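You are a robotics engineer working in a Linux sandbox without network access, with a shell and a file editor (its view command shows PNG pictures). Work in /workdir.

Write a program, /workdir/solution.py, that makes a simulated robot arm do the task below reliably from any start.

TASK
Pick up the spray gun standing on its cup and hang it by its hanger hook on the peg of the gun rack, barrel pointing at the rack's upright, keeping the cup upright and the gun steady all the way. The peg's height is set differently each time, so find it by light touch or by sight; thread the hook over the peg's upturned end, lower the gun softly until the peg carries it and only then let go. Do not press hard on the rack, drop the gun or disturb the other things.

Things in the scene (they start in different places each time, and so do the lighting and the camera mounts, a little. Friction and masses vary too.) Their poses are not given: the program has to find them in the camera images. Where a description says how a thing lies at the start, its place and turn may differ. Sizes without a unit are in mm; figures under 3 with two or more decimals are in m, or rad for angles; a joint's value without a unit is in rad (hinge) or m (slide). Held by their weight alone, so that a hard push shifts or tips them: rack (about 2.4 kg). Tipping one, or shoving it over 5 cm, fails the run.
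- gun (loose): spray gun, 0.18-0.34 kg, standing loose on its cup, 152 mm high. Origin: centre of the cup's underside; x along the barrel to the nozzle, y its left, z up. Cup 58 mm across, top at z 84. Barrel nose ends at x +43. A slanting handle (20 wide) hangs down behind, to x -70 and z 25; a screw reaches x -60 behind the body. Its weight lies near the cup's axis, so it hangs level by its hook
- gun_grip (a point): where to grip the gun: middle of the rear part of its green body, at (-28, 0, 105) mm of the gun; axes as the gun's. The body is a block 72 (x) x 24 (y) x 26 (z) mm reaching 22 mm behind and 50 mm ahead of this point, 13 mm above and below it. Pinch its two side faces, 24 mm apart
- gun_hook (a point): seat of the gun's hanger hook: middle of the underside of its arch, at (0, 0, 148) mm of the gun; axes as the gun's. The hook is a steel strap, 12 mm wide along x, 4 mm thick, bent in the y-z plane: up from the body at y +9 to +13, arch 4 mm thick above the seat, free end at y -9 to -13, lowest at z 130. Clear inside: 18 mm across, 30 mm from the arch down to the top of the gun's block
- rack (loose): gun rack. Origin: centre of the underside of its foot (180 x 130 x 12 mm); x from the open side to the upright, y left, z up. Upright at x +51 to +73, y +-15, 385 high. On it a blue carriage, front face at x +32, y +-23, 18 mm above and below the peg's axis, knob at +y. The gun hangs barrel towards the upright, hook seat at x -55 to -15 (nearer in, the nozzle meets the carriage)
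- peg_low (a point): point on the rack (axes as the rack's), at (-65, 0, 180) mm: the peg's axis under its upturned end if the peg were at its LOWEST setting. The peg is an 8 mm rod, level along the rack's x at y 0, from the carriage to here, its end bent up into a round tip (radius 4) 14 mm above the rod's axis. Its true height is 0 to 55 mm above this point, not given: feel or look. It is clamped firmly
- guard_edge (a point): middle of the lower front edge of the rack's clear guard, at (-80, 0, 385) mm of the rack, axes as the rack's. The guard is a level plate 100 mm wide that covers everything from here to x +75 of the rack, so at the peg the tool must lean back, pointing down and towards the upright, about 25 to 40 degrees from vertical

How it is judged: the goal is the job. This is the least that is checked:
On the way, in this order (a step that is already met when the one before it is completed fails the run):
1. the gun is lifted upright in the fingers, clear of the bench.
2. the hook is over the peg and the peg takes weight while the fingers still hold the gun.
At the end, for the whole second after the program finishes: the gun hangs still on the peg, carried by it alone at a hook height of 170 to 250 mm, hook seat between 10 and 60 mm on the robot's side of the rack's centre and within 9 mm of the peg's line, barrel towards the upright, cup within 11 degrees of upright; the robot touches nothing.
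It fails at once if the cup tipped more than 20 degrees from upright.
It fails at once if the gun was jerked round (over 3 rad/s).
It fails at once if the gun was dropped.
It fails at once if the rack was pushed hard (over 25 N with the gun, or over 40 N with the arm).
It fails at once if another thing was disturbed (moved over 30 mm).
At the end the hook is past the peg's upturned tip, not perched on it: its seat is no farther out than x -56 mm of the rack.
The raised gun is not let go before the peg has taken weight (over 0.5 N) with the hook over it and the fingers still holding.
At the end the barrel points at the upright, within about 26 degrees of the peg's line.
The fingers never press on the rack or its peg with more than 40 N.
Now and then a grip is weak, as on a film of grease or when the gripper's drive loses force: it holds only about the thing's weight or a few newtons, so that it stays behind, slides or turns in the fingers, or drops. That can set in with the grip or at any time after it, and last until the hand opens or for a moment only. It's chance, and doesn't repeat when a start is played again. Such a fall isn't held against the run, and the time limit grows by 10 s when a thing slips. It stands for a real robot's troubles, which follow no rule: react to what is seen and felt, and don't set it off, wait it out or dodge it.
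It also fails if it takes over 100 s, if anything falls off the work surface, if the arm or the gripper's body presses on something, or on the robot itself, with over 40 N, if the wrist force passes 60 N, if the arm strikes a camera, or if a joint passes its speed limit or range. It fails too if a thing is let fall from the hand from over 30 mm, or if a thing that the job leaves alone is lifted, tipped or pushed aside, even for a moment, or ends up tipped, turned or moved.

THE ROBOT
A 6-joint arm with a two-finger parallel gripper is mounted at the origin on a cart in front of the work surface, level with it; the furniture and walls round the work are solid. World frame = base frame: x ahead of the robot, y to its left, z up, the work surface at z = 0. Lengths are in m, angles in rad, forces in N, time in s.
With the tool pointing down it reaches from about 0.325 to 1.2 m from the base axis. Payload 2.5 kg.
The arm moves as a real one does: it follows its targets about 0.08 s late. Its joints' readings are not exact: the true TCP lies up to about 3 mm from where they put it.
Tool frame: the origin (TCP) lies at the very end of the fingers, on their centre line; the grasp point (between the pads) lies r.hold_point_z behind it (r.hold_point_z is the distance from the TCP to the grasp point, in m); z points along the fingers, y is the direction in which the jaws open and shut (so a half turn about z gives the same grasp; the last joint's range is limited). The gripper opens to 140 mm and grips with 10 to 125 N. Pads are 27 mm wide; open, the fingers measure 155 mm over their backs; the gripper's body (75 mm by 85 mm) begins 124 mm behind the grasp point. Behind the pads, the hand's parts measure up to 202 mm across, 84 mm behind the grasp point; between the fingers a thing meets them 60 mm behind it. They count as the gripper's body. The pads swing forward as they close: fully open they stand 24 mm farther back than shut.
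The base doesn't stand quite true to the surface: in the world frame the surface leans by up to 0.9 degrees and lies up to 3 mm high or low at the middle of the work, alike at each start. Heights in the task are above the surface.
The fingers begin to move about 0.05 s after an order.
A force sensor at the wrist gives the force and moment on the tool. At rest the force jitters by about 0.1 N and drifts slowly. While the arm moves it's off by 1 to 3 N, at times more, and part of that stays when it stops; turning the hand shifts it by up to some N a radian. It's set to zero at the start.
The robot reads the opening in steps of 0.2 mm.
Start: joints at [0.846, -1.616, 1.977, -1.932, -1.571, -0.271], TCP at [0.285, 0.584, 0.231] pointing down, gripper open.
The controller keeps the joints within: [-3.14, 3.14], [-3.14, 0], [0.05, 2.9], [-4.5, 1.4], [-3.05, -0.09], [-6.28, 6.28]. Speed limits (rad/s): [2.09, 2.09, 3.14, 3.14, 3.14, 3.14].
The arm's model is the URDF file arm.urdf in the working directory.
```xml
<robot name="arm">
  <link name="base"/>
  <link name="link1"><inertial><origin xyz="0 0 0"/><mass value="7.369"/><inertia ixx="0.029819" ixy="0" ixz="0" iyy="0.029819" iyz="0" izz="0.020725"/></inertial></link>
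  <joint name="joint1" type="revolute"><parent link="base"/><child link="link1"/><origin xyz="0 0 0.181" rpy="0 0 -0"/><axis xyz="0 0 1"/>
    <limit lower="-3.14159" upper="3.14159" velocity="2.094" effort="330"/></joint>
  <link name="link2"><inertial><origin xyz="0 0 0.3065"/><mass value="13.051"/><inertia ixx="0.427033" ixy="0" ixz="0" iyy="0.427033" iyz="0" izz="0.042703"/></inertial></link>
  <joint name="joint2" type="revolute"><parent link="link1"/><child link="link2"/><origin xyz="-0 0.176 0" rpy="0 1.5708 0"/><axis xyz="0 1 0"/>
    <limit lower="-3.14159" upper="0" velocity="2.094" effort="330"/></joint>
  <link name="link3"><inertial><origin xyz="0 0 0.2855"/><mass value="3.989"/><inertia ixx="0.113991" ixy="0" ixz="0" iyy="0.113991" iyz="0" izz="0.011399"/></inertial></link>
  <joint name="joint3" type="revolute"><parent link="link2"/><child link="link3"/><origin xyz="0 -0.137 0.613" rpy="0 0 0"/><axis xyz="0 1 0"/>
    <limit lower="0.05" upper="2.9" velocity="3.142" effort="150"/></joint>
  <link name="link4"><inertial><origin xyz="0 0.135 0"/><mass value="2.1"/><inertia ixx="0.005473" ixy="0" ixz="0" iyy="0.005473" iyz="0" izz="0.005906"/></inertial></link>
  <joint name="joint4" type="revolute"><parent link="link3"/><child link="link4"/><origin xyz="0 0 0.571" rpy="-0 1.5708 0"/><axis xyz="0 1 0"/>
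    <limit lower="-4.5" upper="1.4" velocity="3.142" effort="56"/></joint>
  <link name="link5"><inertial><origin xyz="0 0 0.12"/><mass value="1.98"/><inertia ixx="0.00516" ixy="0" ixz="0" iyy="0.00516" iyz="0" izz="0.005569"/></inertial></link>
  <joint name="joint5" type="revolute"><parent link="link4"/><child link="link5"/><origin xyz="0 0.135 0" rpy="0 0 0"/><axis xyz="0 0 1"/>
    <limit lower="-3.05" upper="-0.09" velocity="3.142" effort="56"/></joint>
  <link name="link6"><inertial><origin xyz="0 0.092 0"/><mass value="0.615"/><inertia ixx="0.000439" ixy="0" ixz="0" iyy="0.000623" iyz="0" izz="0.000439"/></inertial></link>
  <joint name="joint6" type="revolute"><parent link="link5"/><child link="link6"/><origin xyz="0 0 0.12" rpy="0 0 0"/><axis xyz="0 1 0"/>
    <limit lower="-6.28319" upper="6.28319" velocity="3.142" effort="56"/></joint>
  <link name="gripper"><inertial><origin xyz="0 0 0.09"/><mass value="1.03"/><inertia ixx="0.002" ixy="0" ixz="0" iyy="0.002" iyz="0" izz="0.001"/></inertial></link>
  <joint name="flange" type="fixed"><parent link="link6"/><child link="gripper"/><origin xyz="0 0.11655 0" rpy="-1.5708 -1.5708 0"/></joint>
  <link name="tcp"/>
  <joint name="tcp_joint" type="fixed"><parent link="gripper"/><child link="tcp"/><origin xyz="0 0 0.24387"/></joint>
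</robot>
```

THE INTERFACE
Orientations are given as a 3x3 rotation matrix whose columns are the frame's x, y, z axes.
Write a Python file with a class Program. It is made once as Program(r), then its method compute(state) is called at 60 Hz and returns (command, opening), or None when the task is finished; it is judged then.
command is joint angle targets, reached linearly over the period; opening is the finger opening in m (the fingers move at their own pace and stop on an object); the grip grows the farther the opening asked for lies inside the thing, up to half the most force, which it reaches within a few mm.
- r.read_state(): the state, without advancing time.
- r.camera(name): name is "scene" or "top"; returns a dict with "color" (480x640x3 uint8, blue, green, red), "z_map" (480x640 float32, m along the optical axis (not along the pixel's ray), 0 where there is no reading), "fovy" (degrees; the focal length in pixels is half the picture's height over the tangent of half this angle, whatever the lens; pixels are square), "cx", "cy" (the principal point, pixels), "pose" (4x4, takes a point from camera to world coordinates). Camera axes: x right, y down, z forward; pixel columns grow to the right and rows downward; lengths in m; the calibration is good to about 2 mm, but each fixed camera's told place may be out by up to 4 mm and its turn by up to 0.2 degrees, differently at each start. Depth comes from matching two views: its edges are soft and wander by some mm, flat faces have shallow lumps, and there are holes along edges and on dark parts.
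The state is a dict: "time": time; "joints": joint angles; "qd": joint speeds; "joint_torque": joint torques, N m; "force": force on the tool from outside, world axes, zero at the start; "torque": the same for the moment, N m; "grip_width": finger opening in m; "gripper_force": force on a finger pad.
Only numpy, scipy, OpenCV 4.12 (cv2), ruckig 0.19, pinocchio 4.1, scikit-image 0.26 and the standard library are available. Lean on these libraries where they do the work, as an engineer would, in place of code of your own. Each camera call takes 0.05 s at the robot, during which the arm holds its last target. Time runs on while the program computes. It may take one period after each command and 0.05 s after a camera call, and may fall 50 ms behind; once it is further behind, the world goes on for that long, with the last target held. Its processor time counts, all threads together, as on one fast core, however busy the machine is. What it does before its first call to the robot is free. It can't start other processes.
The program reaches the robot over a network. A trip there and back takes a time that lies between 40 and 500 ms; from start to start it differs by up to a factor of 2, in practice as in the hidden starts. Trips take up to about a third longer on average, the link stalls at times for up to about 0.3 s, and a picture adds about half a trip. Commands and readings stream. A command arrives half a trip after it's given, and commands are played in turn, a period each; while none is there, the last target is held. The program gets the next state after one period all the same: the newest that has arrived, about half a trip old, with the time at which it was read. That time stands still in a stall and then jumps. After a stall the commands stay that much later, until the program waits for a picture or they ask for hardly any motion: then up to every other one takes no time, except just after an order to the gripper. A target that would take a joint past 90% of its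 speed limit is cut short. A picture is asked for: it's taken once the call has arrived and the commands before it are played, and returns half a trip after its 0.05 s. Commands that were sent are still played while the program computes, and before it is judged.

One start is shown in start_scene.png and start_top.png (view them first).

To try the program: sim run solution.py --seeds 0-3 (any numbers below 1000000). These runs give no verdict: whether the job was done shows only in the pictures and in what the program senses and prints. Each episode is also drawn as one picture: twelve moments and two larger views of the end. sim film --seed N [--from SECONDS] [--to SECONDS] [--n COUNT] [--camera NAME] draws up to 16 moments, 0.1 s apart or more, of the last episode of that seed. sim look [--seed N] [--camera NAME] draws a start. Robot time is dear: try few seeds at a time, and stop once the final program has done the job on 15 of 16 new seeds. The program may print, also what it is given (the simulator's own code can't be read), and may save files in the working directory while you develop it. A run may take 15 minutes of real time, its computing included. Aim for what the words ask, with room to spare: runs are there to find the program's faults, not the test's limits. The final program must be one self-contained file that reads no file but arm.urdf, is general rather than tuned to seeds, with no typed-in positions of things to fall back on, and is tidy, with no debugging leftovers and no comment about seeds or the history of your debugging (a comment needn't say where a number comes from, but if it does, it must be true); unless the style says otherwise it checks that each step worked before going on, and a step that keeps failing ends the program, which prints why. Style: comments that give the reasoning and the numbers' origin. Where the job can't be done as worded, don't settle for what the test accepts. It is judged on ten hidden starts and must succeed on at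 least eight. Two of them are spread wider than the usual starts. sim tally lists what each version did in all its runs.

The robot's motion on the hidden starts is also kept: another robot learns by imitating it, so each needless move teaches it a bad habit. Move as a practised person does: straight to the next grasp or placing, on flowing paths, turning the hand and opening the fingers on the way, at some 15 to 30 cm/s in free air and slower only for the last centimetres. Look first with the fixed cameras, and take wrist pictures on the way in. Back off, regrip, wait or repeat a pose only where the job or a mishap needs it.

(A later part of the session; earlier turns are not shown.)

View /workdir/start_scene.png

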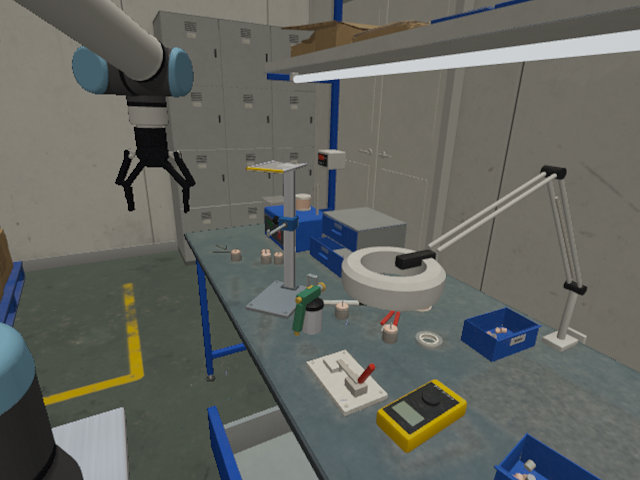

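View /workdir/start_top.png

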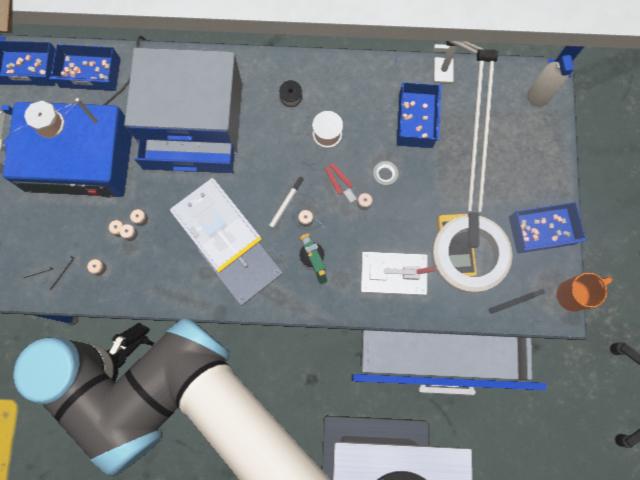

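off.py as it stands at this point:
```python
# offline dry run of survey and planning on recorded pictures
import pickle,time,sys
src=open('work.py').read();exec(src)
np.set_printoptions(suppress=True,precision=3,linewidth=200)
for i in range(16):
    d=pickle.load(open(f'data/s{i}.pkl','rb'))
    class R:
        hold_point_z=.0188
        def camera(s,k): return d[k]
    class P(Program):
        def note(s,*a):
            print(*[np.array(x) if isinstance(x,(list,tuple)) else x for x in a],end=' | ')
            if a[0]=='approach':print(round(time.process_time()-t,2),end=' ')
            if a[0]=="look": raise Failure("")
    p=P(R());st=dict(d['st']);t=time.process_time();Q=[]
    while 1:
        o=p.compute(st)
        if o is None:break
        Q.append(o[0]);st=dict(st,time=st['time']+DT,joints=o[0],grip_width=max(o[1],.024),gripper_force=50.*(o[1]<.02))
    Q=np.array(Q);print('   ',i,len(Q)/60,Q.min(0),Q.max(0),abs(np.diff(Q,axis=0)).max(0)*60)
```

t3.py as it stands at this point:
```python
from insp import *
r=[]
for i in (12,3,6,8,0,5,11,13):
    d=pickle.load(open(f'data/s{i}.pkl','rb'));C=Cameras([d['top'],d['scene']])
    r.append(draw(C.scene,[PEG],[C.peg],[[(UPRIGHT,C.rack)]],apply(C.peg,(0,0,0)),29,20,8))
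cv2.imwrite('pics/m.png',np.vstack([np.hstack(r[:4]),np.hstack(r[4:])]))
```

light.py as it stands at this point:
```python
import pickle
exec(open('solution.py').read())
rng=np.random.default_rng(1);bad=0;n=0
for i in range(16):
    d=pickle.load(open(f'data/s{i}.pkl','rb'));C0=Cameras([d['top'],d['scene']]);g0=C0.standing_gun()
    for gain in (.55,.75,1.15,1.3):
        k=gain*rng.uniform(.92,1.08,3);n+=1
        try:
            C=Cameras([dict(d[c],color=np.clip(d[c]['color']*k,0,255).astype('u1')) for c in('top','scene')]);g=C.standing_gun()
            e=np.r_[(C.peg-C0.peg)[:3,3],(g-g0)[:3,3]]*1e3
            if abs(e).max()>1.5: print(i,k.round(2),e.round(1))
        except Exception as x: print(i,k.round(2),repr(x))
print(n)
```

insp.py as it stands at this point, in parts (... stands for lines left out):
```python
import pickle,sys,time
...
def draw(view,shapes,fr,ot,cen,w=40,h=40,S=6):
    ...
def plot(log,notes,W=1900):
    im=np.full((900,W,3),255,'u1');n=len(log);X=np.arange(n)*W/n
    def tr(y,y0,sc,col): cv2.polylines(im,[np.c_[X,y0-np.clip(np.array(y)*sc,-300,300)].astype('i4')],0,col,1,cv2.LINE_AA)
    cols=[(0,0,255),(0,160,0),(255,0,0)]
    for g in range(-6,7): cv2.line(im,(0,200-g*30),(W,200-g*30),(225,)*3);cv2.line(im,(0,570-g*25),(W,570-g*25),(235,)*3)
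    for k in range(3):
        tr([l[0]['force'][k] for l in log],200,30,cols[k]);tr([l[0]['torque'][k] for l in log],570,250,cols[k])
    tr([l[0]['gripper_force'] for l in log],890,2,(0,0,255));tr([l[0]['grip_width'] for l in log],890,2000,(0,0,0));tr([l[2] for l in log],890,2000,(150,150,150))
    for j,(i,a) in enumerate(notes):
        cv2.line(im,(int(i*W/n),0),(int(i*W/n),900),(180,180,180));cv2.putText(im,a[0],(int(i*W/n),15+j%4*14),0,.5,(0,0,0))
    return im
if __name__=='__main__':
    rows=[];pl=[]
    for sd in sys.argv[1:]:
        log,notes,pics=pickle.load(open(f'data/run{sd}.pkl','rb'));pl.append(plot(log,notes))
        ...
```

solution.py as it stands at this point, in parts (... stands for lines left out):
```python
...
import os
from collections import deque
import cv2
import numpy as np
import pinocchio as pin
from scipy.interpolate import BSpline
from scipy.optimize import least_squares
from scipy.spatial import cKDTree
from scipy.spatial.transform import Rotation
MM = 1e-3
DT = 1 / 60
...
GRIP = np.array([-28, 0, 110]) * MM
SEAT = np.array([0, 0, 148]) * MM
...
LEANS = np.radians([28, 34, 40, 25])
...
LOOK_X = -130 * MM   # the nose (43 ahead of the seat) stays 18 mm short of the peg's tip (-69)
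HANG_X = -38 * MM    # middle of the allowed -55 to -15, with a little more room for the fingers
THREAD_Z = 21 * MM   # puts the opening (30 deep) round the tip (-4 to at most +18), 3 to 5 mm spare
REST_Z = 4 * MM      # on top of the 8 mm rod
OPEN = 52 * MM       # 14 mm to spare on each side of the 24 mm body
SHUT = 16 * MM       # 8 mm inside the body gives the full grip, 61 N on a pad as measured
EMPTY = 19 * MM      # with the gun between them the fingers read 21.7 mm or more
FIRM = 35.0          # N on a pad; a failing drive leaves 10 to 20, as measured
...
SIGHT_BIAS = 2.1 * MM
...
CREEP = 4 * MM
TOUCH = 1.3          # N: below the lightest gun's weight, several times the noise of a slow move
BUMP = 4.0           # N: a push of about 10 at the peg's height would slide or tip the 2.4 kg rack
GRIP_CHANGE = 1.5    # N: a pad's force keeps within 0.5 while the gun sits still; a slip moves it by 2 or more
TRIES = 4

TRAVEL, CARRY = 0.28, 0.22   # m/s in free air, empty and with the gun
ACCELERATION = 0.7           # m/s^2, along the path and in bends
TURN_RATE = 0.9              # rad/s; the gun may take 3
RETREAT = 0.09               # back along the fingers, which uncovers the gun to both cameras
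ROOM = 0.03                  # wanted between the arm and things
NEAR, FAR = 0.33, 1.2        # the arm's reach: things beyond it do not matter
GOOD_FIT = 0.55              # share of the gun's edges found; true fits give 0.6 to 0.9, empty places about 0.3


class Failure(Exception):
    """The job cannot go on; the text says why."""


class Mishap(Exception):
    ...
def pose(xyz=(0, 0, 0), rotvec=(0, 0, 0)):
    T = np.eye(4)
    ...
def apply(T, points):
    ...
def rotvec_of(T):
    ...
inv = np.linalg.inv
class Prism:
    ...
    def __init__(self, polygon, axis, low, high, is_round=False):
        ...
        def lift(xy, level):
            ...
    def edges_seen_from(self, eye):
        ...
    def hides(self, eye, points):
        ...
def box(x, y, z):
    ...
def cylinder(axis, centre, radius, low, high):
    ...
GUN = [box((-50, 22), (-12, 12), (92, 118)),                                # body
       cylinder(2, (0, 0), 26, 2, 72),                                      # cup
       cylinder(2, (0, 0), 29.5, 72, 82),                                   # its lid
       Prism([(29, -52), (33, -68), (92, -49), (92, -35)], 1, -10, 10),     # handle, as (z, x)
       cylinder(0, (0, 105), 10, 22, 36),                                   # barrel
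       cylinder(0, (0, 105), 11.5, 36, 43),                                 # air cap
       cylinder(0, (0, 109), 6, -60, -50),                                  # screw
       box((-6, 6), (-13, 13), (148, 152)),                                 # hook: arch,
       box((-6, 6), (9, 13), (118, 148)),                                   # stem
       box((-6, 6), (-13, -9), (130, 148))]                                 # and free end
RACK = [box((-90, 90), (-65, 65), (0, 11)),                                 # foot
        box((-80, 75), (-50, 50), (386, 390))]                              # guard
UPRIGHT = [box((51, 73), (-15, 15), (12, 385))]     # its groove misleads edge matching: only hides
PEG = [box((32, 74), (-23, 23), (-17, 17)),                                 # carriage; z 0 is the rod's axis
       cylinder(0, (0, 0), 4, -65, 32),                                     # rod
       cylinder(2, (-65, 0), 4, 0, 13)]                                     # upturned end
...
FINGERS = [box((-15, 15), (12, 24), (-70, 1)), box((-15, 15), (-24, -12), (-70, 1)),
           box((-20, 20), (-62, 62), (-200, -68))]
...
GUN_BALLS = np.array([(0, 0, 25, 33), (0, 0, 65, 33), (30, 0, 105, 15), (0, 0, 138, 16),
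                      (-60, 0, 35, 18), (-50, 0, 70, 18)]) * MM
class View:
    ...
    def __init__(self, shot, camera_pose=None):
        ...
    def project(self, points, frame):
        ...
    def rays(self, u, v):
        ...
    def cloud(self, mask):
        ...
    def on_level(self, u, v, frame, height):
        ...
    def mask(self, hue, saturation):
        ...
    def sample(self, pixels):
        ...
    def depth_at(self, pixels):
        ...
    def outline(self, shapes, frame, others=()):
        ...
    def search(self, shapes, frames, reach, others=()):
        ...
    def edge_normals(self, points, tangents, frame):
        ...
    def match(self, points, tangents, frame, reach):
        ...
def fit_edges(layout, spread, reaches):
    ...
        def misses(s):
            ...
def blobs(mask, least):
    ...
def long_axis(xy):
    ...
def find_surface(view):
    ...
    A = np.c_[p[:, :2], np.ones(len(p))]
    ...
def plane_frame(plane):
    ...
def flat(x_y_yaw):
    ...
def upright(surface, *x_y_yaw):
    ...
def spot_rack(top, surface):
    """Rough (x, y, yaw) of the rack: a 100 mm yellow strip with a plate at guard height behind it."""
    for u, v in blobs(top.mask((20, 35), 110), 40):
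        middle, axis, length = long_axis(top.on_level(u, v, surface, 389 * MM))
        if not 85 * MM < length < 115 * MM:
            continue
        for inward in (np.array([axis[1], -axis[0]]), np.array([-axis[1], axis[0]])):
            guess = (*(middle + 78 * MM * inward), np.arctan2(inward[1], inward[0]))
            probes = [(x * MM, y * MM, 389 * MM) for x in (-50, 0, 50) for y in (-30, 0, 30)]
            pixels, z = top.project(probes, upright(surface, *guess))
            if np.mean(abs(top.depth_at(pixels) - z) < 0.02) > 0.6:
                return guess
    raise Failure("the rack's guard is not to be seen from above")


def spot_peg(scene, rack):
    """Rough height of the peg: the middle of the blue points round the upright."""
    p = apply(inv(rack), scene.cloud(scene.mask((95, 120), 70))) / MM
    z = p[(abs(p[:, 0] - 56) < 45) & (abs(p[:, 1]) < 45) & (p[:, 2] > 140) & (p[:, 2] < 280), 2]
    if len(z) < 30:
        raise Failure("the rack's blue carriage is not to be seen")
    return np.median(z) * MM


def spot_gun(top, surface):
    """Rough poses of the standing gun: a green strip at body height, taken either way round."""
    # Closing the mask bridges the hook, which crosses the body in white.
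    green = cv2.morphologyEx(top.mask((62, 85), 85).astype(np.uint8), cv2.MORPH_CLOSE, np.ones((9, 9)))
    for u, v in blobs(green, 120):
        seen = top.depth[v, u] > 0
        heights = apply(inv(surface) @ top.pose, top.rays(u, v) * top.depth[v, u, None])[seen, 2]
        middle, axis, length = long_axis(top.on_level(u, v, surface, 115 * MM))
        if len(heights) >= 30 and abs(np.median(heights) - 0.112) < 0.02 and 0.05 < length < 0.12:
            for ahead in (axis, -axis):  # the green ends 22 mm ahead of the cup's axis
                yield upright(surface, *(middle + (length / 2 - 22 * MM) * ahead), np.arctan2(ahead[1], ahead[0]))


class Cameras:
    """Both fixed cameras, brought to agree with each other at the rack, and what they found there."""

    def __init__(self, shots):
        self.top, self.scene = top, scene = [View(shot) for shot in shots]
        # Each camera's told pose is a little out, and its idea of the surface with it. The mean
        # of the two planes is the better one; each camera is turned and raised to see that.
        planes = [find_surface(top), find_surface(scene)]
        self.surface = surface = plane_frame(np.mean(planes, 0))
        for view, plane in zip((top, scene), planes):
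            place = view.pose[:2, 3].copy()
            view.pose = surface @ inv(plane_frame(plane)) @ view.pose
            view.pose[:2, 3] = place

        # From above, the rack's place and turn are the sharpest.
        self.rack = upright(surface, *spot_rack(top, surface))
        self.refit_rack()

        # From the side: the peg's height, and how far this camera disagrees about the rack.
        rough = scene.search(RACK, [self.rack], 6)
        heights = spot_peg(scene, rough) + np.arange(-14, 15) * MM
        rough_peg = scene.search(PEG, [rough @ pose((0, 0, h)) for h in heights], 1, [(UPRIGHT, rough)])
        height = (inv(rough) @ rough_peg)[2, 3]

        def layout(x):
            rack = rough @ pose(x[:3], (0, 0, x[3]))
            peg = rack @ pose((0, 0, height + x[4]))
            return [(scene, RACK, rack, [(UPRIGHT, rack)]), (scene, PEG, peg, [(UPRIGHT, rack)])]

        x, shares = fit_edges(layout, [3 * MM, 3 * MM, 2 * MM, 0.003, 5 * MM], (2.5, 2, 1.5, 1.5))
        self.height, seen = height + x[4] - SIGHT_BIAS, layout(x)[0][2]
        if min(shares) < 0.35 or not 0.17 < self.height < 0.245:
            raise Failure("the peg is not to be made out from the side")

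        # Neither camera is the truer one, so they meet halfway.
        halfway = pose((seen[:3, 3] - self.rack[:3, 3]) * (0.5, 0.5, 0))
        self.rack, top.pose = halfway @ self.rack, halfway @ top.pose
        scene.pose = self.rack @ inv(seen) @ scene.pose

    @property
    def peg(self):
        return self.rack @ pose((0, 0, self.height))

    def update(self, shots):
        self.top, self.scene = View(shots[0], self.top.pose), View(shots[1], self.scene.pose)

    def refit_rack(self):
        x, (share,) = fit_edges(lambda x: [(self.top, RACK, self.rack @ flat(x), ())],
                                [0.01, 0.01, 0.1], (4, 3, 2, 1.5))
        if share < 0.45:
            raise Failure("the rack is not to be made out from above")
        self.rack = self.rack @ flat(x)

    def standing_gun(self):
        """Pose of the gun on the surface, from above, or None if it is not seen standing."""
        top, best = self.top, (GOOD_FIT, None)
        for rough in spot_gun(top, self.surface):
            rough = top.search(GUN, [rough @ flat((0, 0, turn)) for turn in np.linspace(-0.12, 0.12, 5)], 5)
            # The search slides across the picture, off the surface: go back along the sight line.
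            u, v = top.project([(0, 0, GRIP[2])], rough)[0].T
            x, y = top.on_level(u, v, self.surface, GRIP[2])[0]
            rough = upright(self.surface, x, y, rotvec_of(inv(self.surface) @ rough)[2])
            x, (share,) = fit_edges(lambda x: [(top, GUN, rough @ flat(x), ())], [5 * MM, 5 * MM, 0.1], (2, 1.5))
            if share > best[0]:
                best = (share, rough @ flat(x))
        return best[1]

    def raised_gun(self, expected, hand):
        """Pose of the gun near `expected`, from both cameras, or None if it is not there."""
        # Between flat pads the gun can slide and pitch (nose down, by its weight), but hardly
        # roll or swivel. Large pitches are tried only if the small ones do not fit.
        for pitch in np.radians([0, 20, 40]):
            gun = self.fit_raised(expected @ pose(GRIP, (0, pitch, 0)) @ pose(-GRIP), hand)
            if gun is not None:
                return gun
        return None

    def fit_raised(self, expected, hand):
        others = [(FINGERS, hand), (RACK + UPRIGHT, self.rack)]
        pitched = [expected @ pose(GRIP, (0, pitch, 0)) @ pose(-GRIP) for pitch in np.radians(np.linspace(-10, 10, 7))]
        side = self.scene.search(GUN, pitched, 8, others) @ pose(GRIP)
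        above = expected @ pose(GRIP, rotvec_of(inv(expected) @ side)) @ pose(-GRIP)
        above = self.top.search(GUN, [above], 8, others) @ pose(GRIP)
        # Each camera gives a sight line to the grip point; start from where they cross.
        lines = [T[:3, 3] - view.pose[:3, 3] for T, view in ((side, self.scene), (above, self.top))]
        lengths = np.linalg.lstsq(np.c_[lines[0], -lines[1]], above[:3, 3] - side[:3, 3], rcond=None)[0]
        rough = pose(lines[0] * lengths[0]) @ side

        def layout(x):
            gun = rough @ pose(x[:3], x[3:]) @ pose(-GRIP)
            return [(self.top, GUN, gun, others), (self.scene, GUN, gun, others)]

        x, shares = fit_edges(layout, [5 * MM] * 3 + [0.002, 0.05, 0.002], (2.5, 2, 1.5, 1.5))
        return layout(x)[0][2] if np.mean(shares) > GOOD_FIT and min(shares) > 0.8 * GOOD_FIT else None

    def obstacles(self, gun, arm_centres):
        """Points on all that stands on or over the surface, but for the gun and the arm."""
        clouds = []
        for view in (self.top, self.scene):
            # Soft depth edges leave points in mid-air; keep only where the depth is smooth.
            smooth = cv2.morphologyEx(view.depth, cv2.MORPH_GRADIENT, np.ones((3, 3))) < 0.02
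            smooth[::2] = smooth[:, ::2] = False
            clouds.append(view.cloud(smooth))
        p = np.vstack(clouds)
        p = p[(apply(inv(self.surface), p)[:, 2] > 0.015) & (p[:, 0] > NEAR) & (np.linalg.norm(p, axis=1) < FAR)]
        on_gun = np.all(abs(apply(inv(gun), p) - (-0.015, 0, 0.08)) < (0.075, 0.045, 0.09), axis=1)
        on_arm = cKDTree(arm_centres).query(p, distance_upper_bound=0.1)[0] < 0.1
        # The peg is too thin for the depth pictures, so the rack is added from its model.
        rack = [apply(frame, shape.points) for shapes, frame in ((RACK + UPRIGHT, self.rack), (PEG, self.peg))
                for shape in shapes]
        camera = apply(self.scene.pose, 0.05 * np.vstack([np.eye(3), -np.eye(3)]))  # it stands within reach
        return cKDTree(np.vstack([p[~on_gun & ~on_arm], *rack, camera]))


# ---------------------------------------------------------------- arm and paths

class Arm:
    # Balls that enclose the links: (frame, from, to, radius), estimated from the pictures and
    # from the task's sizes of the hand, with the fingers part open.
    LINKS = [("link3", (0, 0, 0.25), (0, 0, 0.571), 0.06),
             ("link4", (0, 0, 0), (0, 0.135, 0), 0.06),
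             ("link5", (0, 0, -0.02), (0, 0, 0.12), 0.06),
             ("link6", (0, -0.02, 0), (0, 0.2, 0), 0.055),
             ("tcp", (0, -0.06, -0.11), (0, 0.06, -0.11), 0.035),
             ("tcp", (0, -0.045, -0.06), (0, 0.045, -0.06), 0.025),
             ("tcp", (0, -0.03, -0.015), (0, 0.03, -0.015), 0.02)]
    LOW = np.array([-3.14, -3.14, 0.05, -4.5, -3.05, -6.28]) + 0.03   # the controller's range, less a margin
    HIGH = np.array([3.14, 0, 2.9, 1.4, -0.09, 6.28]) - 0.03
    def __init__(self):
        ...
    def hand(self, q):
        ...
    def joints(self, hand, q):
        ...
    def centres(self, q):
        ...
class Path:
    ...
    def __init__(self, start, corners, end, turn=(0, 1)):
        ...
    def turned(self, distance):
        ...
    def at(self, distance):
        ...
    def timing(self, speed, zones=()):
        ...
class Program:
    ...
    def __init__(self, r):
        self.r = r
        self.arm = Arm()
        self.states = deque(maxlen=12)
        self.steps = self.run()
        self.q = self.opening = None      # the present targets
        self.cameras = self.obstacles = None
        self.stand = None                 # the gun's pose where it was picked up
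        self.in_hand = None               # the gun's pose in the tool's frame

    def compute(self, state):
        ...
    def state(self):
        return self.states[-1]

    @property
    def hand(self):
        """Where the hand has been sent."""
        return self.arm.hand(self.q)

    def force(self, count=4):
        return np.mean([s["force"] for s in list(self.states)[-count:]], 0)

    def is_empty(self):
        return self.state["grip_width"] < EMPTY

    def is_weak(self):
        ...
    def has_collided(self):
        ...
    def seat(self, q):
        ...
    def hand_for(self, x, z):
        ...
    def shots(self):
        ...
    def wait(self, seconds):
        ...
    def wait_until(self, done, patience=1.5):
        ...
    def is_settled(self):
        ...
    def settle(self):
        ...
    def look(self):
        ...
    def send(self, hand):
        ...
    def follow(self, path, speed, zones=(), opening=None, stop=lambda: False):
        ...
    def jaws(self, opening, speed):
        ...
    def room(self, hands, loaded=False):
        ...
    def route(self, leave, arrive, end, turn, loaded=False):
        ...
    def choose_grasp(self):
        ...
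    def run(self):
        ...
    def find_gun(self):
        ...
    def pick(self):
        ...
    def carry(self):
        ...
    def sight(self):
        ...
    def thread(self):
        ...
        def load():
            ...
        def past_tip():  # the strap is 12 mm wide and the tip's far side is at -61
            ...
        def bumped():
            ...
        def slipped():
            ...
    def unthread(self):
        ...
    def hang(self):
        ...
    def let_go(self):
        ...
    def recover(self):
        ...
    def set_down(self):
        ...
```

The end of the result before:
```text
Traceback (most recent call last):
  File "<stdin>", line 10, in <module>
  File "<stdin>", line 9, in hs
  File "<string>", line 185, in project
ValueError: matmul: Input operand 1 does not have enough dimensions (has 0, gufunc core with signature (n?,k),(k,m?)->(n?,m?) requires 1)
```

```bash
cd /workdir; python3 - <<'E'
import pickle,glob
exec(open('solution.py').read())
S=[(lambda d:[d['top'],d['scene']])(pickle.load(open(f'data/s{i}.pkl','rb'))) for i in range(16)]+[pickle.load(open(f'data/run{i}.pkl','rb'))[2][0][0] for i in range(20,28)]
o={k:[] for k in('green','handle','yellow','bench','blue')}
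for sh in S:
    C=Cameras(sh);g=C.standing_gun()
    def hs(v,pts,fr):
        m=np.array(cv2.mean(v.colour)[:3],'f4');h=cv2.cvtColor(cv2.convertScaleAbs(v.colour*(m.min()/m)),cv2.COLOR_BGR2HSV)
        u=v.project(np.array(pts)*MM,fr)[0].round().astype(int);return h[u[:,1],u[:,0]]
    o['green']+=list(hs(C.top,[(x,0,118) for x in(-45,-35,-25,15)],g));o['handle']+=list(hs(C.top,[(-66,0,40)],g))
    o['yellow']+=list(hs(C.top,[(-76,y,390) for y in range(-40,41,10)],C.rack));o['bench']+=list(hs(C.top,[(x,y,0) for x in(-60,-45) for y in(-40,40)],g))
    o['blue']+=list(hs(C.scene,[(32,-15,z) for z in(-8,0,8)]+[(55,-23,0)],C.peg))
for k,v in o.items(): print(k,np.percentile(v,[0,5,50,95,100],axis=0).T.round().tolist())
E
```

```text
green [[60.0, 70.0, 73.0, 76.0, 122.0], [9.0, 50.0, 92.0, 101.0, 103.0], [115.0, 117.0, 131.0, 165.0, 211.0]]
handle [[66.0, 66.0, 69.0, 73.0, 74.0], [49.0, 50.0, 78.0, 91.0, 91.0], [67.0, 70.0, 84.0, 104.0, 107.0]]
yellow [[19.0, 20.0, 23.0, 26.0, 27.0], [160.0, 172.0, 190.0, 200.0, 202.0], [218.0, 222.0, 239.0, 246.0, 247.0]]
bench [[0.0, 15.0, 69.0, 100.0, 120.0], [0.0, 4.0, 9.0, 19.0, 43.0], [63.0, 108.0, 118.0, 130.0, 197.0]]
blue [[107.0, 107.0, 108.0, 110.0, 113.0], [85.0, 127.0, 178.0, 190.0, 194.0], [68.0, 70.0, 86.0, 109.0, 125.0]]
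```

```bash
cd /workdir; python3 - <<'E'
s=open('/workdir/work.py').read()
def rep(a,b):
    global s
    assert s.count(a)==1,(s.count(a),a);s=s.replace(a,b)
rep("top.mask((20, 35), 110)","top.mask((12, 36), 100)")
rep("scene.mask((95, 120), 70)","scene.mask((98, 120), 65)")
rep('''    # Closing the mask bridges the hook, which crosses the body in white.
    green = cv2.morphologyEx(top.mask((62, 85), 85).astype(np.uint8), cv2.MORPH_CLOSE, np.ones((9, 9)))
''','''    # Opening the mask drops specks; closing it bridges the hook, which crosses the body in white.
    green = cv2.morphologyEx(top.mask((55, 90), 42).astype(np.uint8), cv2.MORPH_OPEN, np.ones((3, 3)))
    green = cv2.morphologyEx(green, cv2.MORPH_CLOSE, np.ones((9, 9)))
''')
rep("def force(self, count=4):\n        return np.mean([s[\"force\"] for s in list(self.states)[-count:]], 0)","def force(self):\n        return np.mean([s[\"force\"] for s in self.states], 0)")
rep("self.states = deque(maxlen=12)","self.states = deque(maxlen=4)     # the newest readings; their mean halves the force's jitter")
rep("# Balls that enclose","# Rows of balls that enclose")
open('/workdir/work.py','w').write(s)
s=open('light.py').read()
s=s.replace("for i in range(16):\n    d=pickle.load(open(f'data/s{i}.pkl','rb'));","for i in [*range(16),*range(20,28)]:\n    d=pickle.load(open(f'data/s{i}.pkl','rb')) if i<16 else dict(zip(('top','scene'),pickle.load(open(f'data/run{i}.pkl','rb'))[2][0][0]));").replace("e=np.r_[(C.peg-C0.peg)[:3,3],(g-g0)[:3,3]]*1e3","e=np.r_[(C.peg-C0.peg)[:3,3],(g-g0)[:3,3],rotvec_of(inv(g)@g0)[2]/10]*1e3").replace(">1.5",">4")
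open('light.py','w').write(s)
E
grep -v '#DEV' work.py | python3 -c "
import sys;open('solution.py','w').write(sys.stdin.read().rstrip()+'\n')"; OMP_NUM_THREADS=1 python3 light.py; OMP_NUM_THREADS=1 python3 off.py | grep rack | cut -c1-120; awk 'length>120' solution.py; grep -n "note\|DEV\|shares =" solution.py
```

```text
0 [0.55 0.59 0.52] TypeError("unsupported operand type(s) for -: 'NoneType' and 'NoneType'")
0 [0.8  0.73 0.74] TypeError("unsupported operand type(s) for -: 'NoneType' and 'NoneType'")
0 [1.21 1.13 1.16] TypeError("unsupported operand type(s) for -: 'NoneType' and 'NoneType'")
0 [1.2  1.35 1.31] TypeError("unsupported operand type(s) for -: 'NoneType' and 'NoneType'")
8 [0.52 0.56 0.54] TypeError("unsupported operand type(s) for -: 'NoneType' and 'NoneType'")
8 [0.78 0.77 0.74] TypeError("unsupported operand type(s) for -: 'NoneType' and 'NoneType'")
8 [1.22 1.17 1.21] TypeError("unsupported operand type(s) for -: 'NoneType' and 'NoneType'")
8 [1.27 1.31 1.24] TypeError("unsupported operand type(s) for -: 'NoneType' and 'NoneType'")
10 [0.73 0.74 0.73] TypeError("unsupported operand type(s) for -: 'NoneType' and 'float'")
10 [1.26 1.26 1.32] TypeError("unsupported operand type(s) for -: 'NoneType' and 'float'")
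24 [0.52 0.54 0.51] [-1.5 -4.2 -1.4 -1.6 -3.9  0.   0.1]
27 [0.59 0.56 0.52] TypeError("unsupported operand type(s) for -: 'NoneType' and 'NoneType'")
27 [0.7  0.75 0.7 ] TypeError("unsupported operand type(s) for -: 'NoneType' and 'NoneType'")
27 [1.17 1.17 1.06] TypeError("unsupported operand type(s) for -: 'NoneType' and 'NoneType'")
27 [1.36 1.36 1.39] TypeError("unsupported operand type(s) for -: 'NoneType' and 'NoneType'")
96
rack [0.618 0.362 0.231] [0.746 0.708] [-0.57  -2.485  0.   ] | Stopped: the gun is not to be seen standing on its cup
303:    shares = [(abs(e) < 0.7).sum() / max(len(o[0]), 1) for e, o in zip(misses(scaled), outlines)]
419:        x, shares = fit_edges(layout, [3 * MM, 3 * MM, 2 * MM, 0.003, 5 * MM], (2.5, 2, 1.5, 1.5))
482:        x, shares = fit_edges(layout, [5 * MM] * 3 + [0.002, 0.05, 0.002], (2.5, 2, 1.5, 1.5))
Traceback (most recent call last):
  File "/workdir/off.py", line 20, in <module>
    Q=np.array(Q);print('   ',i,len(Q)/60,Q.min(0),Q.max(0),abs(np.diff(Q,axis=0)).max(0)*60)
                                          ~~~~~^^^
ValueError: zero-size array to reduction operation minimum which has no identity
```

```bash
cd /workdir; cat > t4.py <<'E'
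import pickle
exec(open('solution.py').read())
r=[]
for i in (0,8,10,27,1,13,4):
    d=pickle.load(open(f'data/s{i}.pkl','rb')) if i<16 else dict(zip(('top','scene'),pickle.load(open(f'data/run{i}.pkl','rb'))[2][0][0]))
    C=Cameras([d['top'],d['scene']]);top=C.top;m=top.mask((55,90),42).astype('u1');g=cv2.morphologyEx(cv2.morphologyEx(m,cv2.MORPH_OPEN,np.ones((3,3))),cv2.MORPH_CLOSE,np.ones((9,9)))
    u,v=max(blobs(g,60),key=lambda b:len(b[0]));print(i,len(u),long_axis(top.on_level(u,v,C.surface,.115))[2],[x[:2,3] for x in spot_gun(top,C.surface)])
    u,v=int(u.mean()),int(v.mean());c=np.s_[v-35:v+30,u-22:u+22]
    r.append(cv2.resize(np.vstack([d['top']['color'][c],np.dstack([m[c]*255,g[c]*255,g[c]*0])]),None,fx=6,fy=6,interpolation=0))
cv2.imwrite('pics/m.png',np.hstack(r))
E
python3 t4.py
```

View /workdir/pics/m.png

```text
0 318 0.08796601450985908 [array([0.62327607, 0.15445016]), array([0.66668031, 0.14745432])]
8 312 0.08673003286154757 [array([0.621864  , 0.11501897]), array([0.66377044, 0.1066817 ])]
10 337 0.1033575740291241 [array([0.60264443, 0.14501727]), array([0.66157051, 0.15214876])]
27 303 0.08849461765116319 [array([0.62051789, 0.0624337 ]), array([0.66371233, 0.05176923])]
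1 356 0.10314613313790938 [array([0.60358429, 0.19850692]), array([0.66187875, 0.20849818])]
13 351 0.0965912314067062 [array([0.56846473, 0.14539039]), array([0.60996367, 0.17769617])]
4 354 0.09822337985088908 [array([0.51115889, 0.26513164]), array([0.556803 , 0.2944026])]
```

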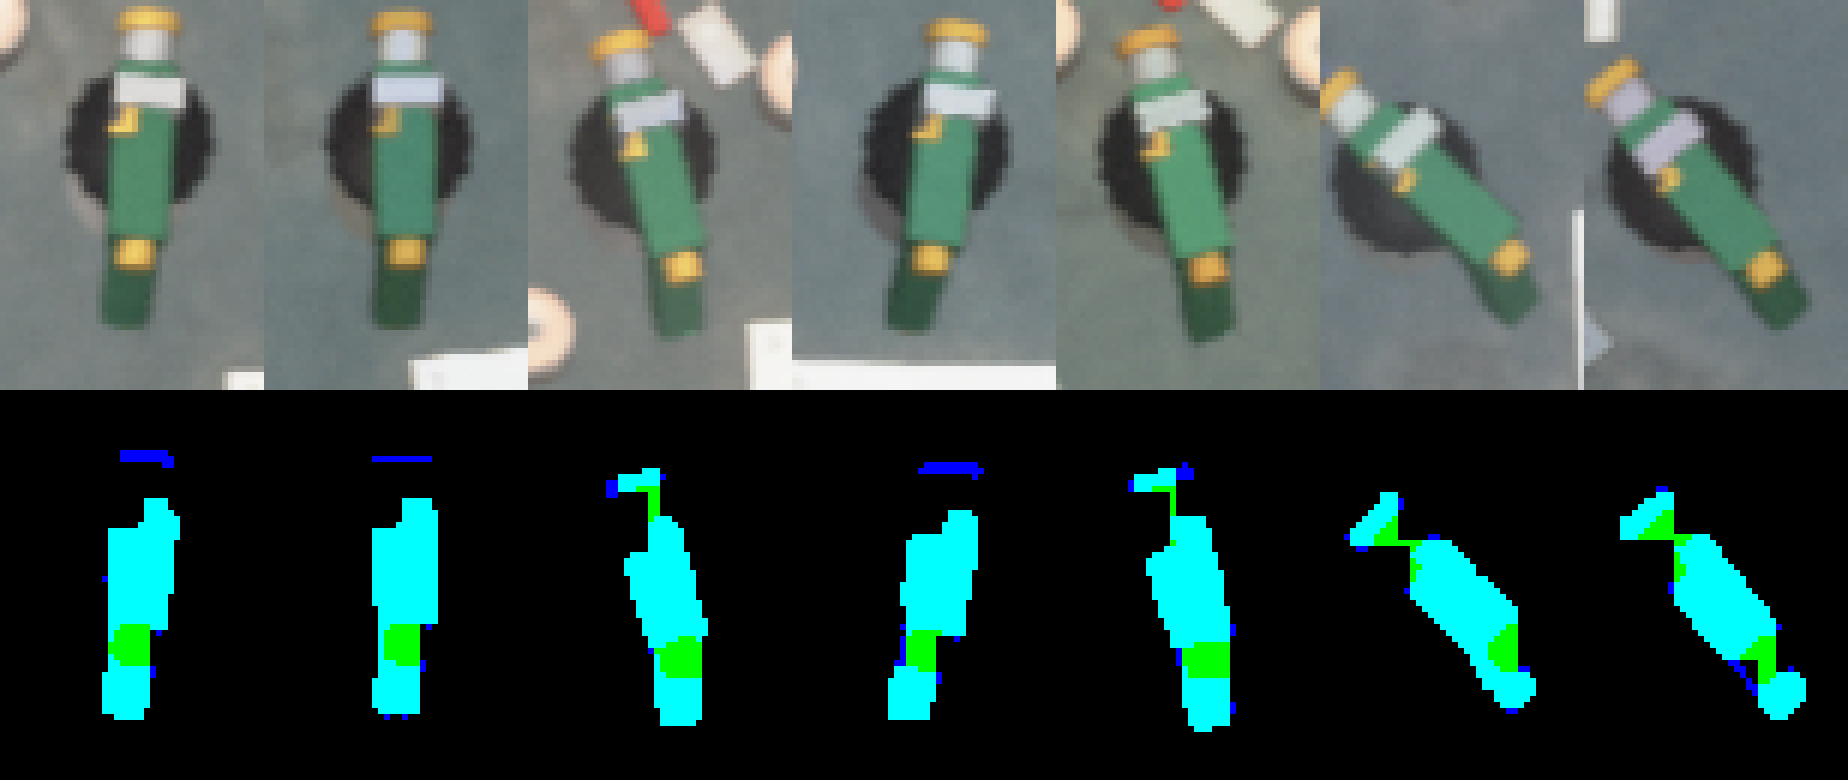

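```bash
cd /workdir; python3 - <<'E'
s=open('/workdir/work.py').read()
def rep(a,b):
    global s
    assert s.count(a)==1,(s.count(a),a);s=s.replace(a,b)
rep('''        middle, axis, length = long_axis(top.on_level(u, v, surface, 115 * MM))
''','''        xy = top.on_level(u, v, surface, 112 * MM)
        _, axis, length = long_axis(xy)
''')
rep("0.05 < length < 0.12","0.035 < length < 0.135")
rep("# the green ends 22 mm ahead of the cup's axis","# the green's centroid lies near the grip point")
rep("*(middle + (length / 2 - 22 * MM) * ahead)","*(xy.mean(0) - GRIP[0] * ahead)")
rep("np.linspace(-0.12, 0.12, 5)], 5)","np.linspace(-0.21, 0.21, 7)], 8)")
open('/workdir/work.py','w').write(s)
E
grep -v '#DEV' work.py | python3 -c "
import sys;open('solution.py','w').write(sys.stdin.read().rstrip()+'\n')"; OMP_NUM_THREADS=1 python3 light.py; OMP_NUM_THREADS=1 python3 off.py | grep rack | cut -c64-185; python3 - <<'E'
import pickle
exec(open('work.py').read())
for sd,k in((3,1),(20,1),(21,2),(27,1)):   # looks taken after a mishap
    p=pickle.load(open(f'data/run{sd}.pkl','rb'))[2];C=Cameras(p[0][0]);C.update(p[k][0]);print(C.standing_gun()[:3,3],C.shares)
E
```

```text
24 [0.52 0.54 0.51] [-1.5 -4.2 -1.4 -1.6 -3.9  0.   0. ]
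96
 gun [0.686 0.148 0.003] [0.34  0.835] | grasps [0.02 0.02 0.02 0.02] | route 0.6421581340293451 0.03 | approach | 0.27 cl
 gun [0.662 0.21  0.001] [0.321 0.804] | grasps [0.017 0.02  0.02  0.013] | route 0.6645829313518887 0.0244243840077567 | 
 gun [ 0.52   0.215 -0.002] [0.416 0.839] | grasps [0.02 0.02 0.02 0.02] | route 0.48419999624454 0.03 | approach | 0.21 c
 gun [ 0.501  0.224 -0.006] [0.426 0.875] | grasps [0.02 0.02 0.02 0.02] | route 0.4773809868831543 0.03 | approach | 0.22
 gun [ 0.557  0.296 -0.003] [0.455 0.888] | grasps [0.02 0.02 0.02 0.02] | route 0.4737155623748402 0.03 | approach | 0.24
 gun [ 0.622  0.287 -0.004] [0.458 0.842] | grasps [0.02 0.02 0.02 0.02] | route 0.5306651607970748 0.02735567199981486 | 
 gun [0.466 0.156 0.001] [0.447 0.875] | grasps [ 0.02  0.02 -1.    0.02] | route 0.5282766608988587 0.03 | approach | 0.2
 gun [ 0.553  0.306 -0.002] [0.385 0.862] | grasps [0.02 0.02 0.02 0.02] | route 0.44236431123016007 0.03 | approach | 0.2
 gun [0.683 0.106 0.   ] [0.396 0.792] | grasps [0.02 0.02 0.02 0.02] | route 0.6804270210917659 0.029434499443466166 | ap
 gun [ 0.542  0.188 -0.001] [0.414 0.811] | grasps [0.02 0.02 0.02 0.02] | route 0.5357071406076032 0.03 | approach | 0.26
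 gun [0.661 0.155 0.003] [0.373 0.736] | grasps [0.02 0.02 0.02 0.02] | route 0.6206655573059658 0.029382818945953883 | ap
 gun [ 0.5    0.281 -0.004] [0.424 0.883] | grasps [0.02 0.02 0.02 0.02] | route 0.43184048812550685 0.03 | approach | 0.2
un [ 0.61  0.18 -0.  ] [0.39  0.844] | grasps [0.02 0.02 0.02 0.02] | route 0.5587387618004327 0.03 | approach | 0.22 clos
 gun [0.609 0.179 0.005] [0.344 0.751] | grasps [0.02 0.02 0.02 0.02] | route 0.5903899929664489 0.03 | approach | 0.21 cl
 gun [0.572 0.231 0.   ] [0.364 0.748] | grasps [0.02 0.02 0.02 0.02] | route 0.5226276277256463 0.03 | approach | 0.22 cl
 gun [ 0.501  0.176 -0.003] [0.459 0.829] | grasps [0.02 0.02 0.02 0.02] | route 0.5136326784139291 0.03 | approach | 0.25
[ 0.50643292  0.22115665 -0.00565605] [np.float64(0.4314516129032258), np.float64(0.896797153024911)]
[0.57657591 0.20375155 0.00333768] [np.float64(0.4387755102040816), np.float64(0.8262195121951219)]
[0.58707807 0.19727696 0.00503671] [np.float64(0.4131944444444444), np.float64(0.8256880733944955)]
[0.6444734  0.14095158 0.00193916] [np.float64(0.7616279069767442), np.float64(0.34726688102893893)]
```

```bash
cd /workdir; sed -i 's/true fits give 0.6 to 0.9, empty places about 0.3/true fits give 0.6 to 0.9, false ones mostly under 0.5/' work.py solution.py; sim run solution.py --seeds 100-107 | grep -v "printed\|drawn"
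```

```text
seed 100: ran (15.12 s, 0.18 s of it while the program computed)
  peaks (forces smoothed over 0.04 s; joint_speed as a share of its limit): {'wrist_N': 8.75, 'joint_speed': 0.32}
    The gun hangs with its seat at x -37.8, y -0.4 mm of the rack, 1.2 mm above the rod, 0.6 degrees from upright.
seed 101: ran (14.76 s, 0.32 s of it while the program computed)
  peaks (forces smoothed over 0.04 s; joint_speed as a share of its limit): {'wrist_N': 3.93, 'joint_speed': 0.23}
    The gun hangs with its seat at x -37.1, y 0.1 mm of the rack, 0.1 mm above the rod, 0.8 degrees from upright.
seed 102: ran (15.43 s, 0.22 s of it while the program computed)
  peaks (forces smoothed over 0.04 s; joint_speed as a share of its limit): {'wrist_N': 4.12, 'joint_speed': 0.38}
    The gun hangs with its seat at x -37.5, y 0.3 mm of the rack, -0.3 mm above the rod, 1.2 degrees from upright.
seed 103: ran (14.09 s, 0.28 s of it while the program computed)
  peaks (forces smoothed over 0.04 s; joint_speed as a share of its limit): {'wrist_N': 3.05, 'joint_speed': 0.52}
    The gun hangs with its seat at x -37.7, y 0.1 mm of the rack, -0.3 mm above the rod, 1.2 degrees from upright.
seed 104: ran (14.94 s, 0.45 s of it while the program computed)
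  peaks (forces smoothed over 0.04 s; joint_speed as a share of its limit): {'wrist_N': 5.82, 'joint_speed': 0.29}
    The gun hangs with its seat at x -37.5, y -0.0 mm of the rack, 0.3 mm above the rod, 1.0 degrees from upright.
seed 105: ran (14.6 s, 0.35 s of it while the program computed)
  peaks (forces smoothed over 0.04 s; joint_speed as a share of its limit): {'wrist_N': 3.74, 'joint_speed': 0.34}
    The gun hangs with its seat at x -37.2, y 0.0 mm of the rack, -0.8 mm above the rod, 1.4 degrees from upright.
seed 106: ran (17.99 s, 0.35 s of it while the program computed)
  peaks (forces smoothed over 0.04 s; joint_speed as a share of its limit): {'wrist_N': 3.48, 'joint_speed': 0.27}
    The gun hangs with its seat at x -38.0, y -0.5 mm of the rack, -0.4 mm above the rod, 1.2 degrees from upright.
seed 107: ran (19.07 s, 0.35 s of it while the program computed)
  peaks (forces smoothed over 0.04 s; joint_speed as a share of its limit): {'wrist_N': 11.27, 'joint_speed': 0.37}
    Mishap: the grip gave way while carrying
    The gun hangs with its seat at x -37.7, y -1.2 mm of the rack, 2.3 mm above the rod, 0.5 degrees from upright.
8 run
```

```bash
cd /workdir; sim run solution.py --seeds 108-115 | grep -v "printed\|drawn"; python3 - <<'E'
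import cv2,glob,numpy as np
r=[]
for s in range(100,116):
    f=sorted(glob.glob(f'pics/film_*_{s}.png'))[-1];im=cv2.imread(f)[675:,600:]
    r.append(cv2.resize(im[150:330,170:350],None,fx=2.4,fy=2.4,interpolation=cv2.INTER_CUBIC))
cv2.imwrite('pics/m.png',np.vstack([np.hstack(r[i:i+4]) for i in (0,4,8,12)]))
E
sim tally solution.py | tail -30
```

View /workdir/pics/m.png

```text
seed 108: ran (14.64 s, 0.19 s of it while the program computed)
  peaks (forces smoothed over 0.04 s; joint_speed as a share of its limit): {'wrist_N': 4.49, 'joint_speed': 0.25}
    The gun hangs with its seat at x -38.0, y -0.5 mm of the rack, -0.3 mm above the rod, 0.5 degrees from upright.
seed 109: ran (14.88 s, 0.07 s of it while the program computed)
  peaks (forces smoothed over 0.04 s; joint_speed as a share of its limit): {'wrist_N': 4.47, 'joint_speed': 0.36}
    The gun hangs with its seat at x -37.6, y -0.2 mm of the rack, -0.7 mm above the rod, 0.9 degrees from upright.
seed 110: ran (16.2 s, 0.19 s of it while the program computed)
  peaks (forces smoothed over 0.04 s; joint_speed as a share of its limit): {'wrist_N': 6.97, 'joint_speed': 0.32}
    The gun hangs with its seat at x -36.7, y 0.1 mm of the rack, -1.2 mm above the rod, 0.9 degrees from upright.
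seed 111: ran (16.97 s, 0.22 s of it while the program computed)
  peaks (forces smoothed over 0.04 s; joint_speed as a share of its limit): {'wrist_N': 3.83, 'joint_speed': 0.32}
    The gun hangs with its seat at x -38.4, y -0.4 mm of the rack, -0.9 mm above the rod, 0.9 degrees from upright.
seed 112: ran (16.01 s, 0.08 s of it while the program computed)
  peaks (forces smoothed over 0.04 s; joint_speed as a share of its limit): {'wrist_N': 3.26, 'joint_speed': 0.27}
    The gun hangs with its seat at x -37.1, y 0.4 mm of the rack, -0.2 mm above the rod, 1.6 degrees from upright.
seed 113: ran (15.18 s, 0.08 s of it while the program computed)
  peaks (forces smoothed over 0.04 s; joint_speed as a share of its limit): {'wrist_N': 4.04, 'joint_speed': 0.42}
    The gun hangs with its seat at x -36.8, y 0.1 mm of the rack, -0.3 mm above the rod, 1.5 degrees from upright.
seed 114: ran (15.84 s, 0.26 s of it while the program computed)
  peaks (forces smoothed over 0.04 s; joint_speed as a share of its limit): {'wrist_N': 3.53, 'joint_speed': 0.26}
    The gun hangs with its seat at x -37.5, y -0.3 mm of the rack, -0.4 mm above the rod, 0.8 degrees from upright.
seed 115: ran (13.74 s, 0.17 s of it while the program computed)
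  peaks (forces smoothed over 0.04 s; joint_speed as a share of its limit): {'wrist_N': 8.86, 'joint_speed': 0.41}
    The gun hangs with its seat at x -37.6, y -1.0 mm of the rack, 1.4 mm above the rod, 0.8 degrees from upright.
8 run
version 1, cap.py: 16 runs, on seeds 0-15; peak wrist force 0 N, highest fall 0 mm, largest shift of a thing to be left alone 0 mm
version 2, dev.py: 2 runs, on seeds 0-1; peak wrist force 3 N, highest fall 0 mm, largest shift of a thing to be left alone 0 mm
version 3, dev.py: 6 runs, on seeds 2-7; peak wrist force 49 N, highest fall 0 mm, largest shift of a thing to be left alone 0 mm
version 4, dev.py: 8 runs, on seeds 8-15; peak wrist force 6 N, highest fall 0 mm, largest shift of a thing to be left alone 0 mm
version 5, dev.py: 5 runs, on seeds 20-24; peak wrist force 11 N, highest fall 0 mm, largest shift of a thing to be left alone 0 mm
version 6, dev.py: 3 runs, on seeds 25-27; peak wrist force 18 N, highest fall 21 mm, largest shift of a thing to be left alone 0 mm
version 7, dev.py: 1 runs, on seeds 26; peak wrist force 5 N, highest fall 0 mm, largest shift of a thing to be left alone 0 mm
version 8, solution.py as it stands: 16 runs, on seeds 100-115; peak wrist force 11 N, highest fall 0 mm, largest shift of a thing to be left alone 0 mm
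```

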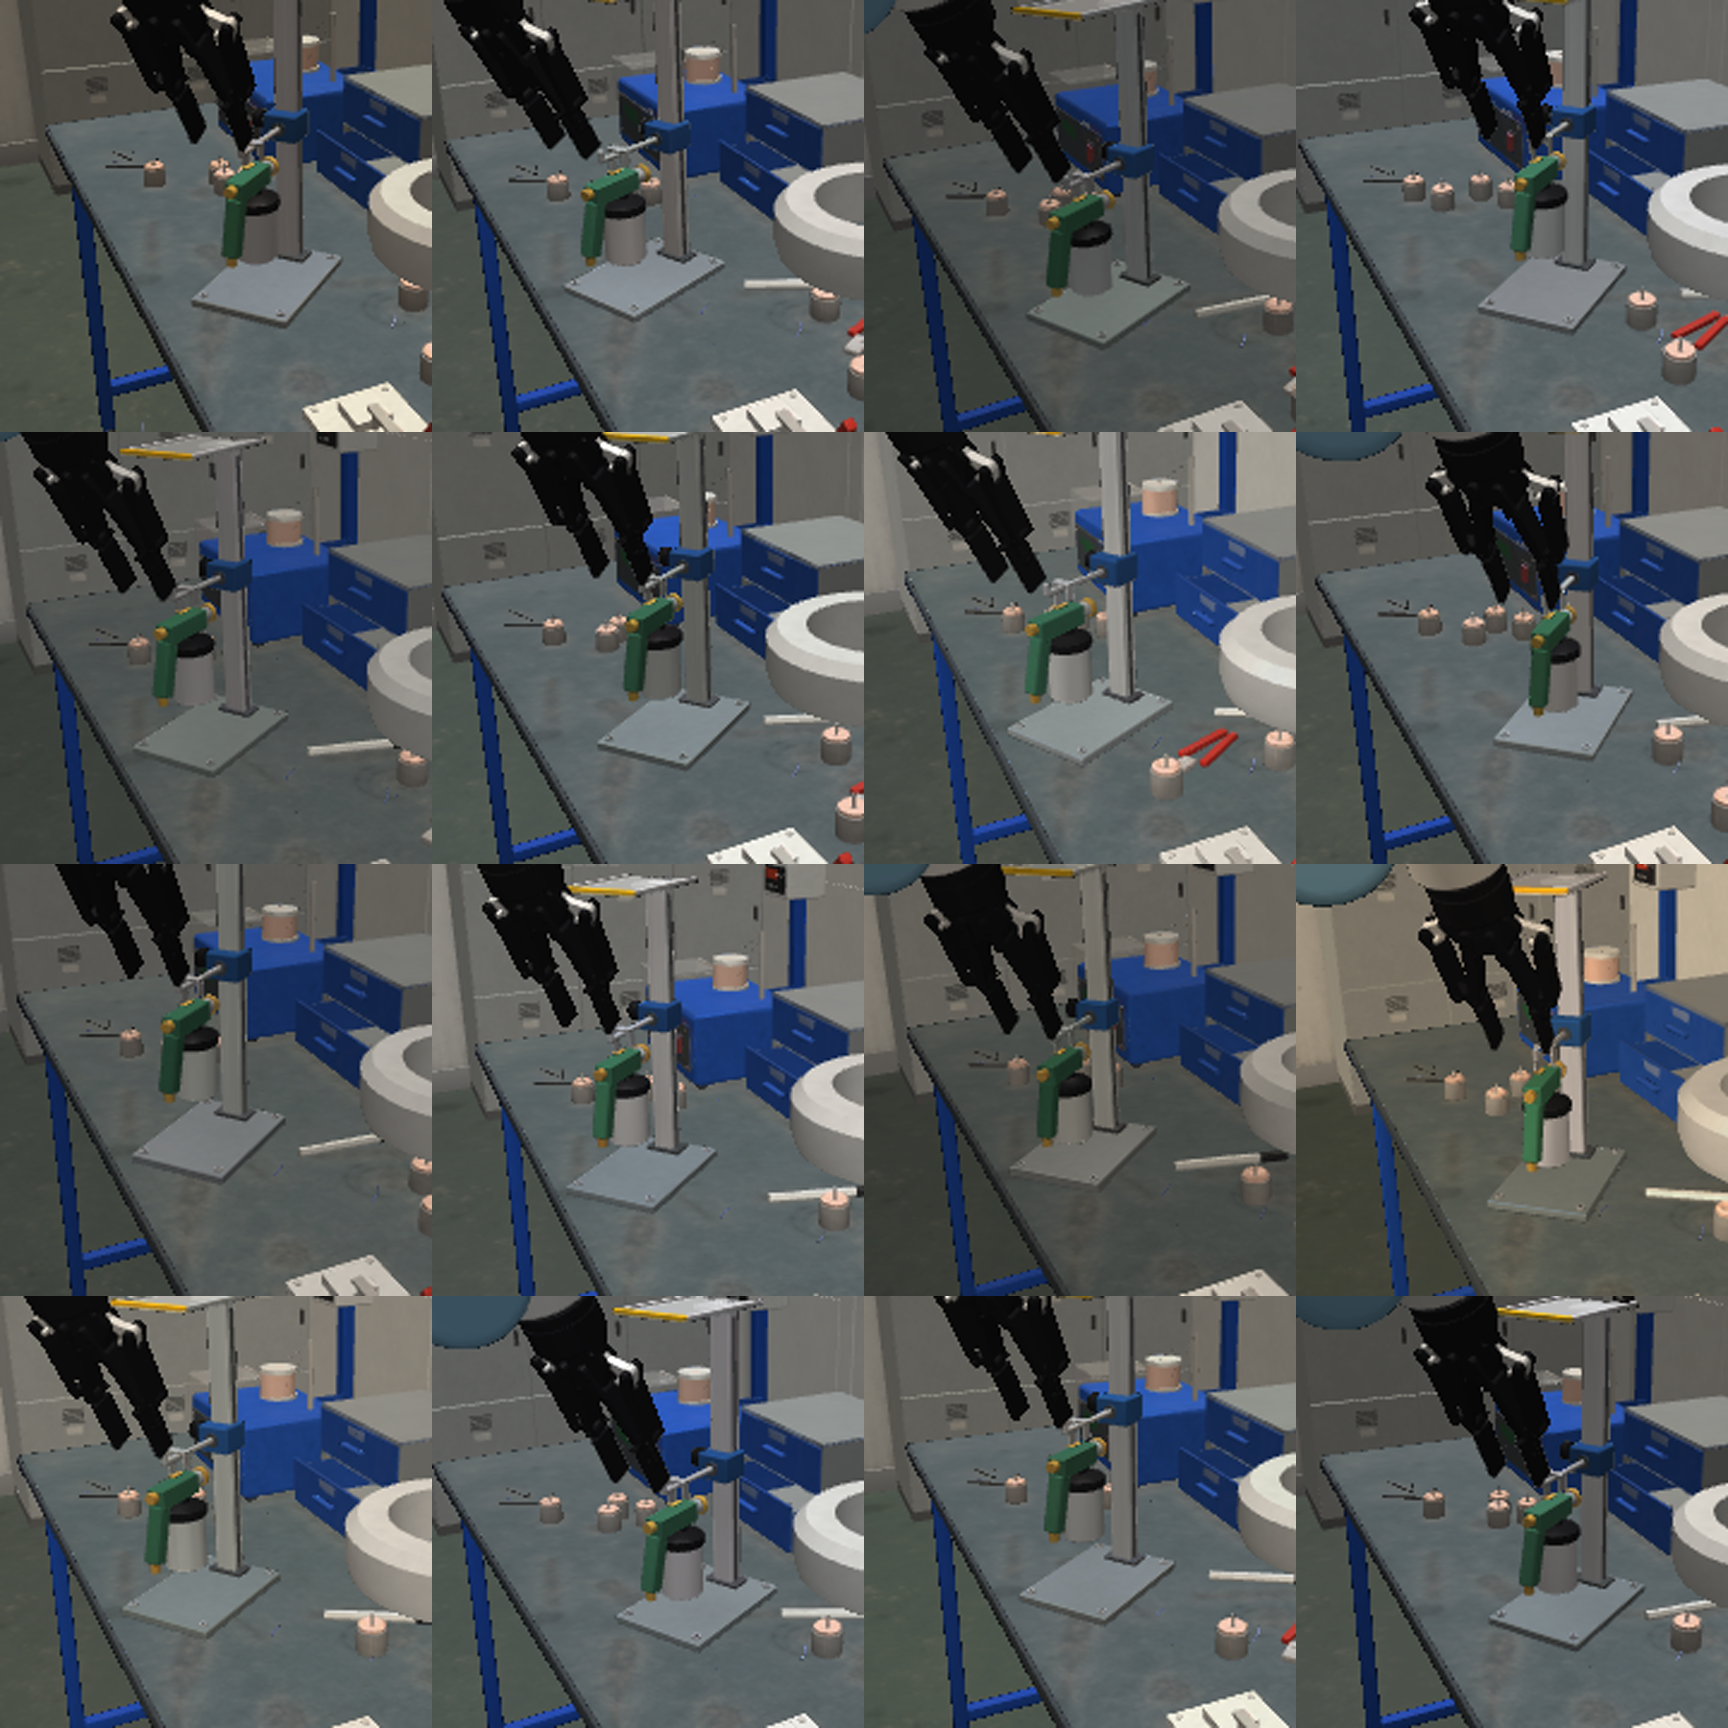

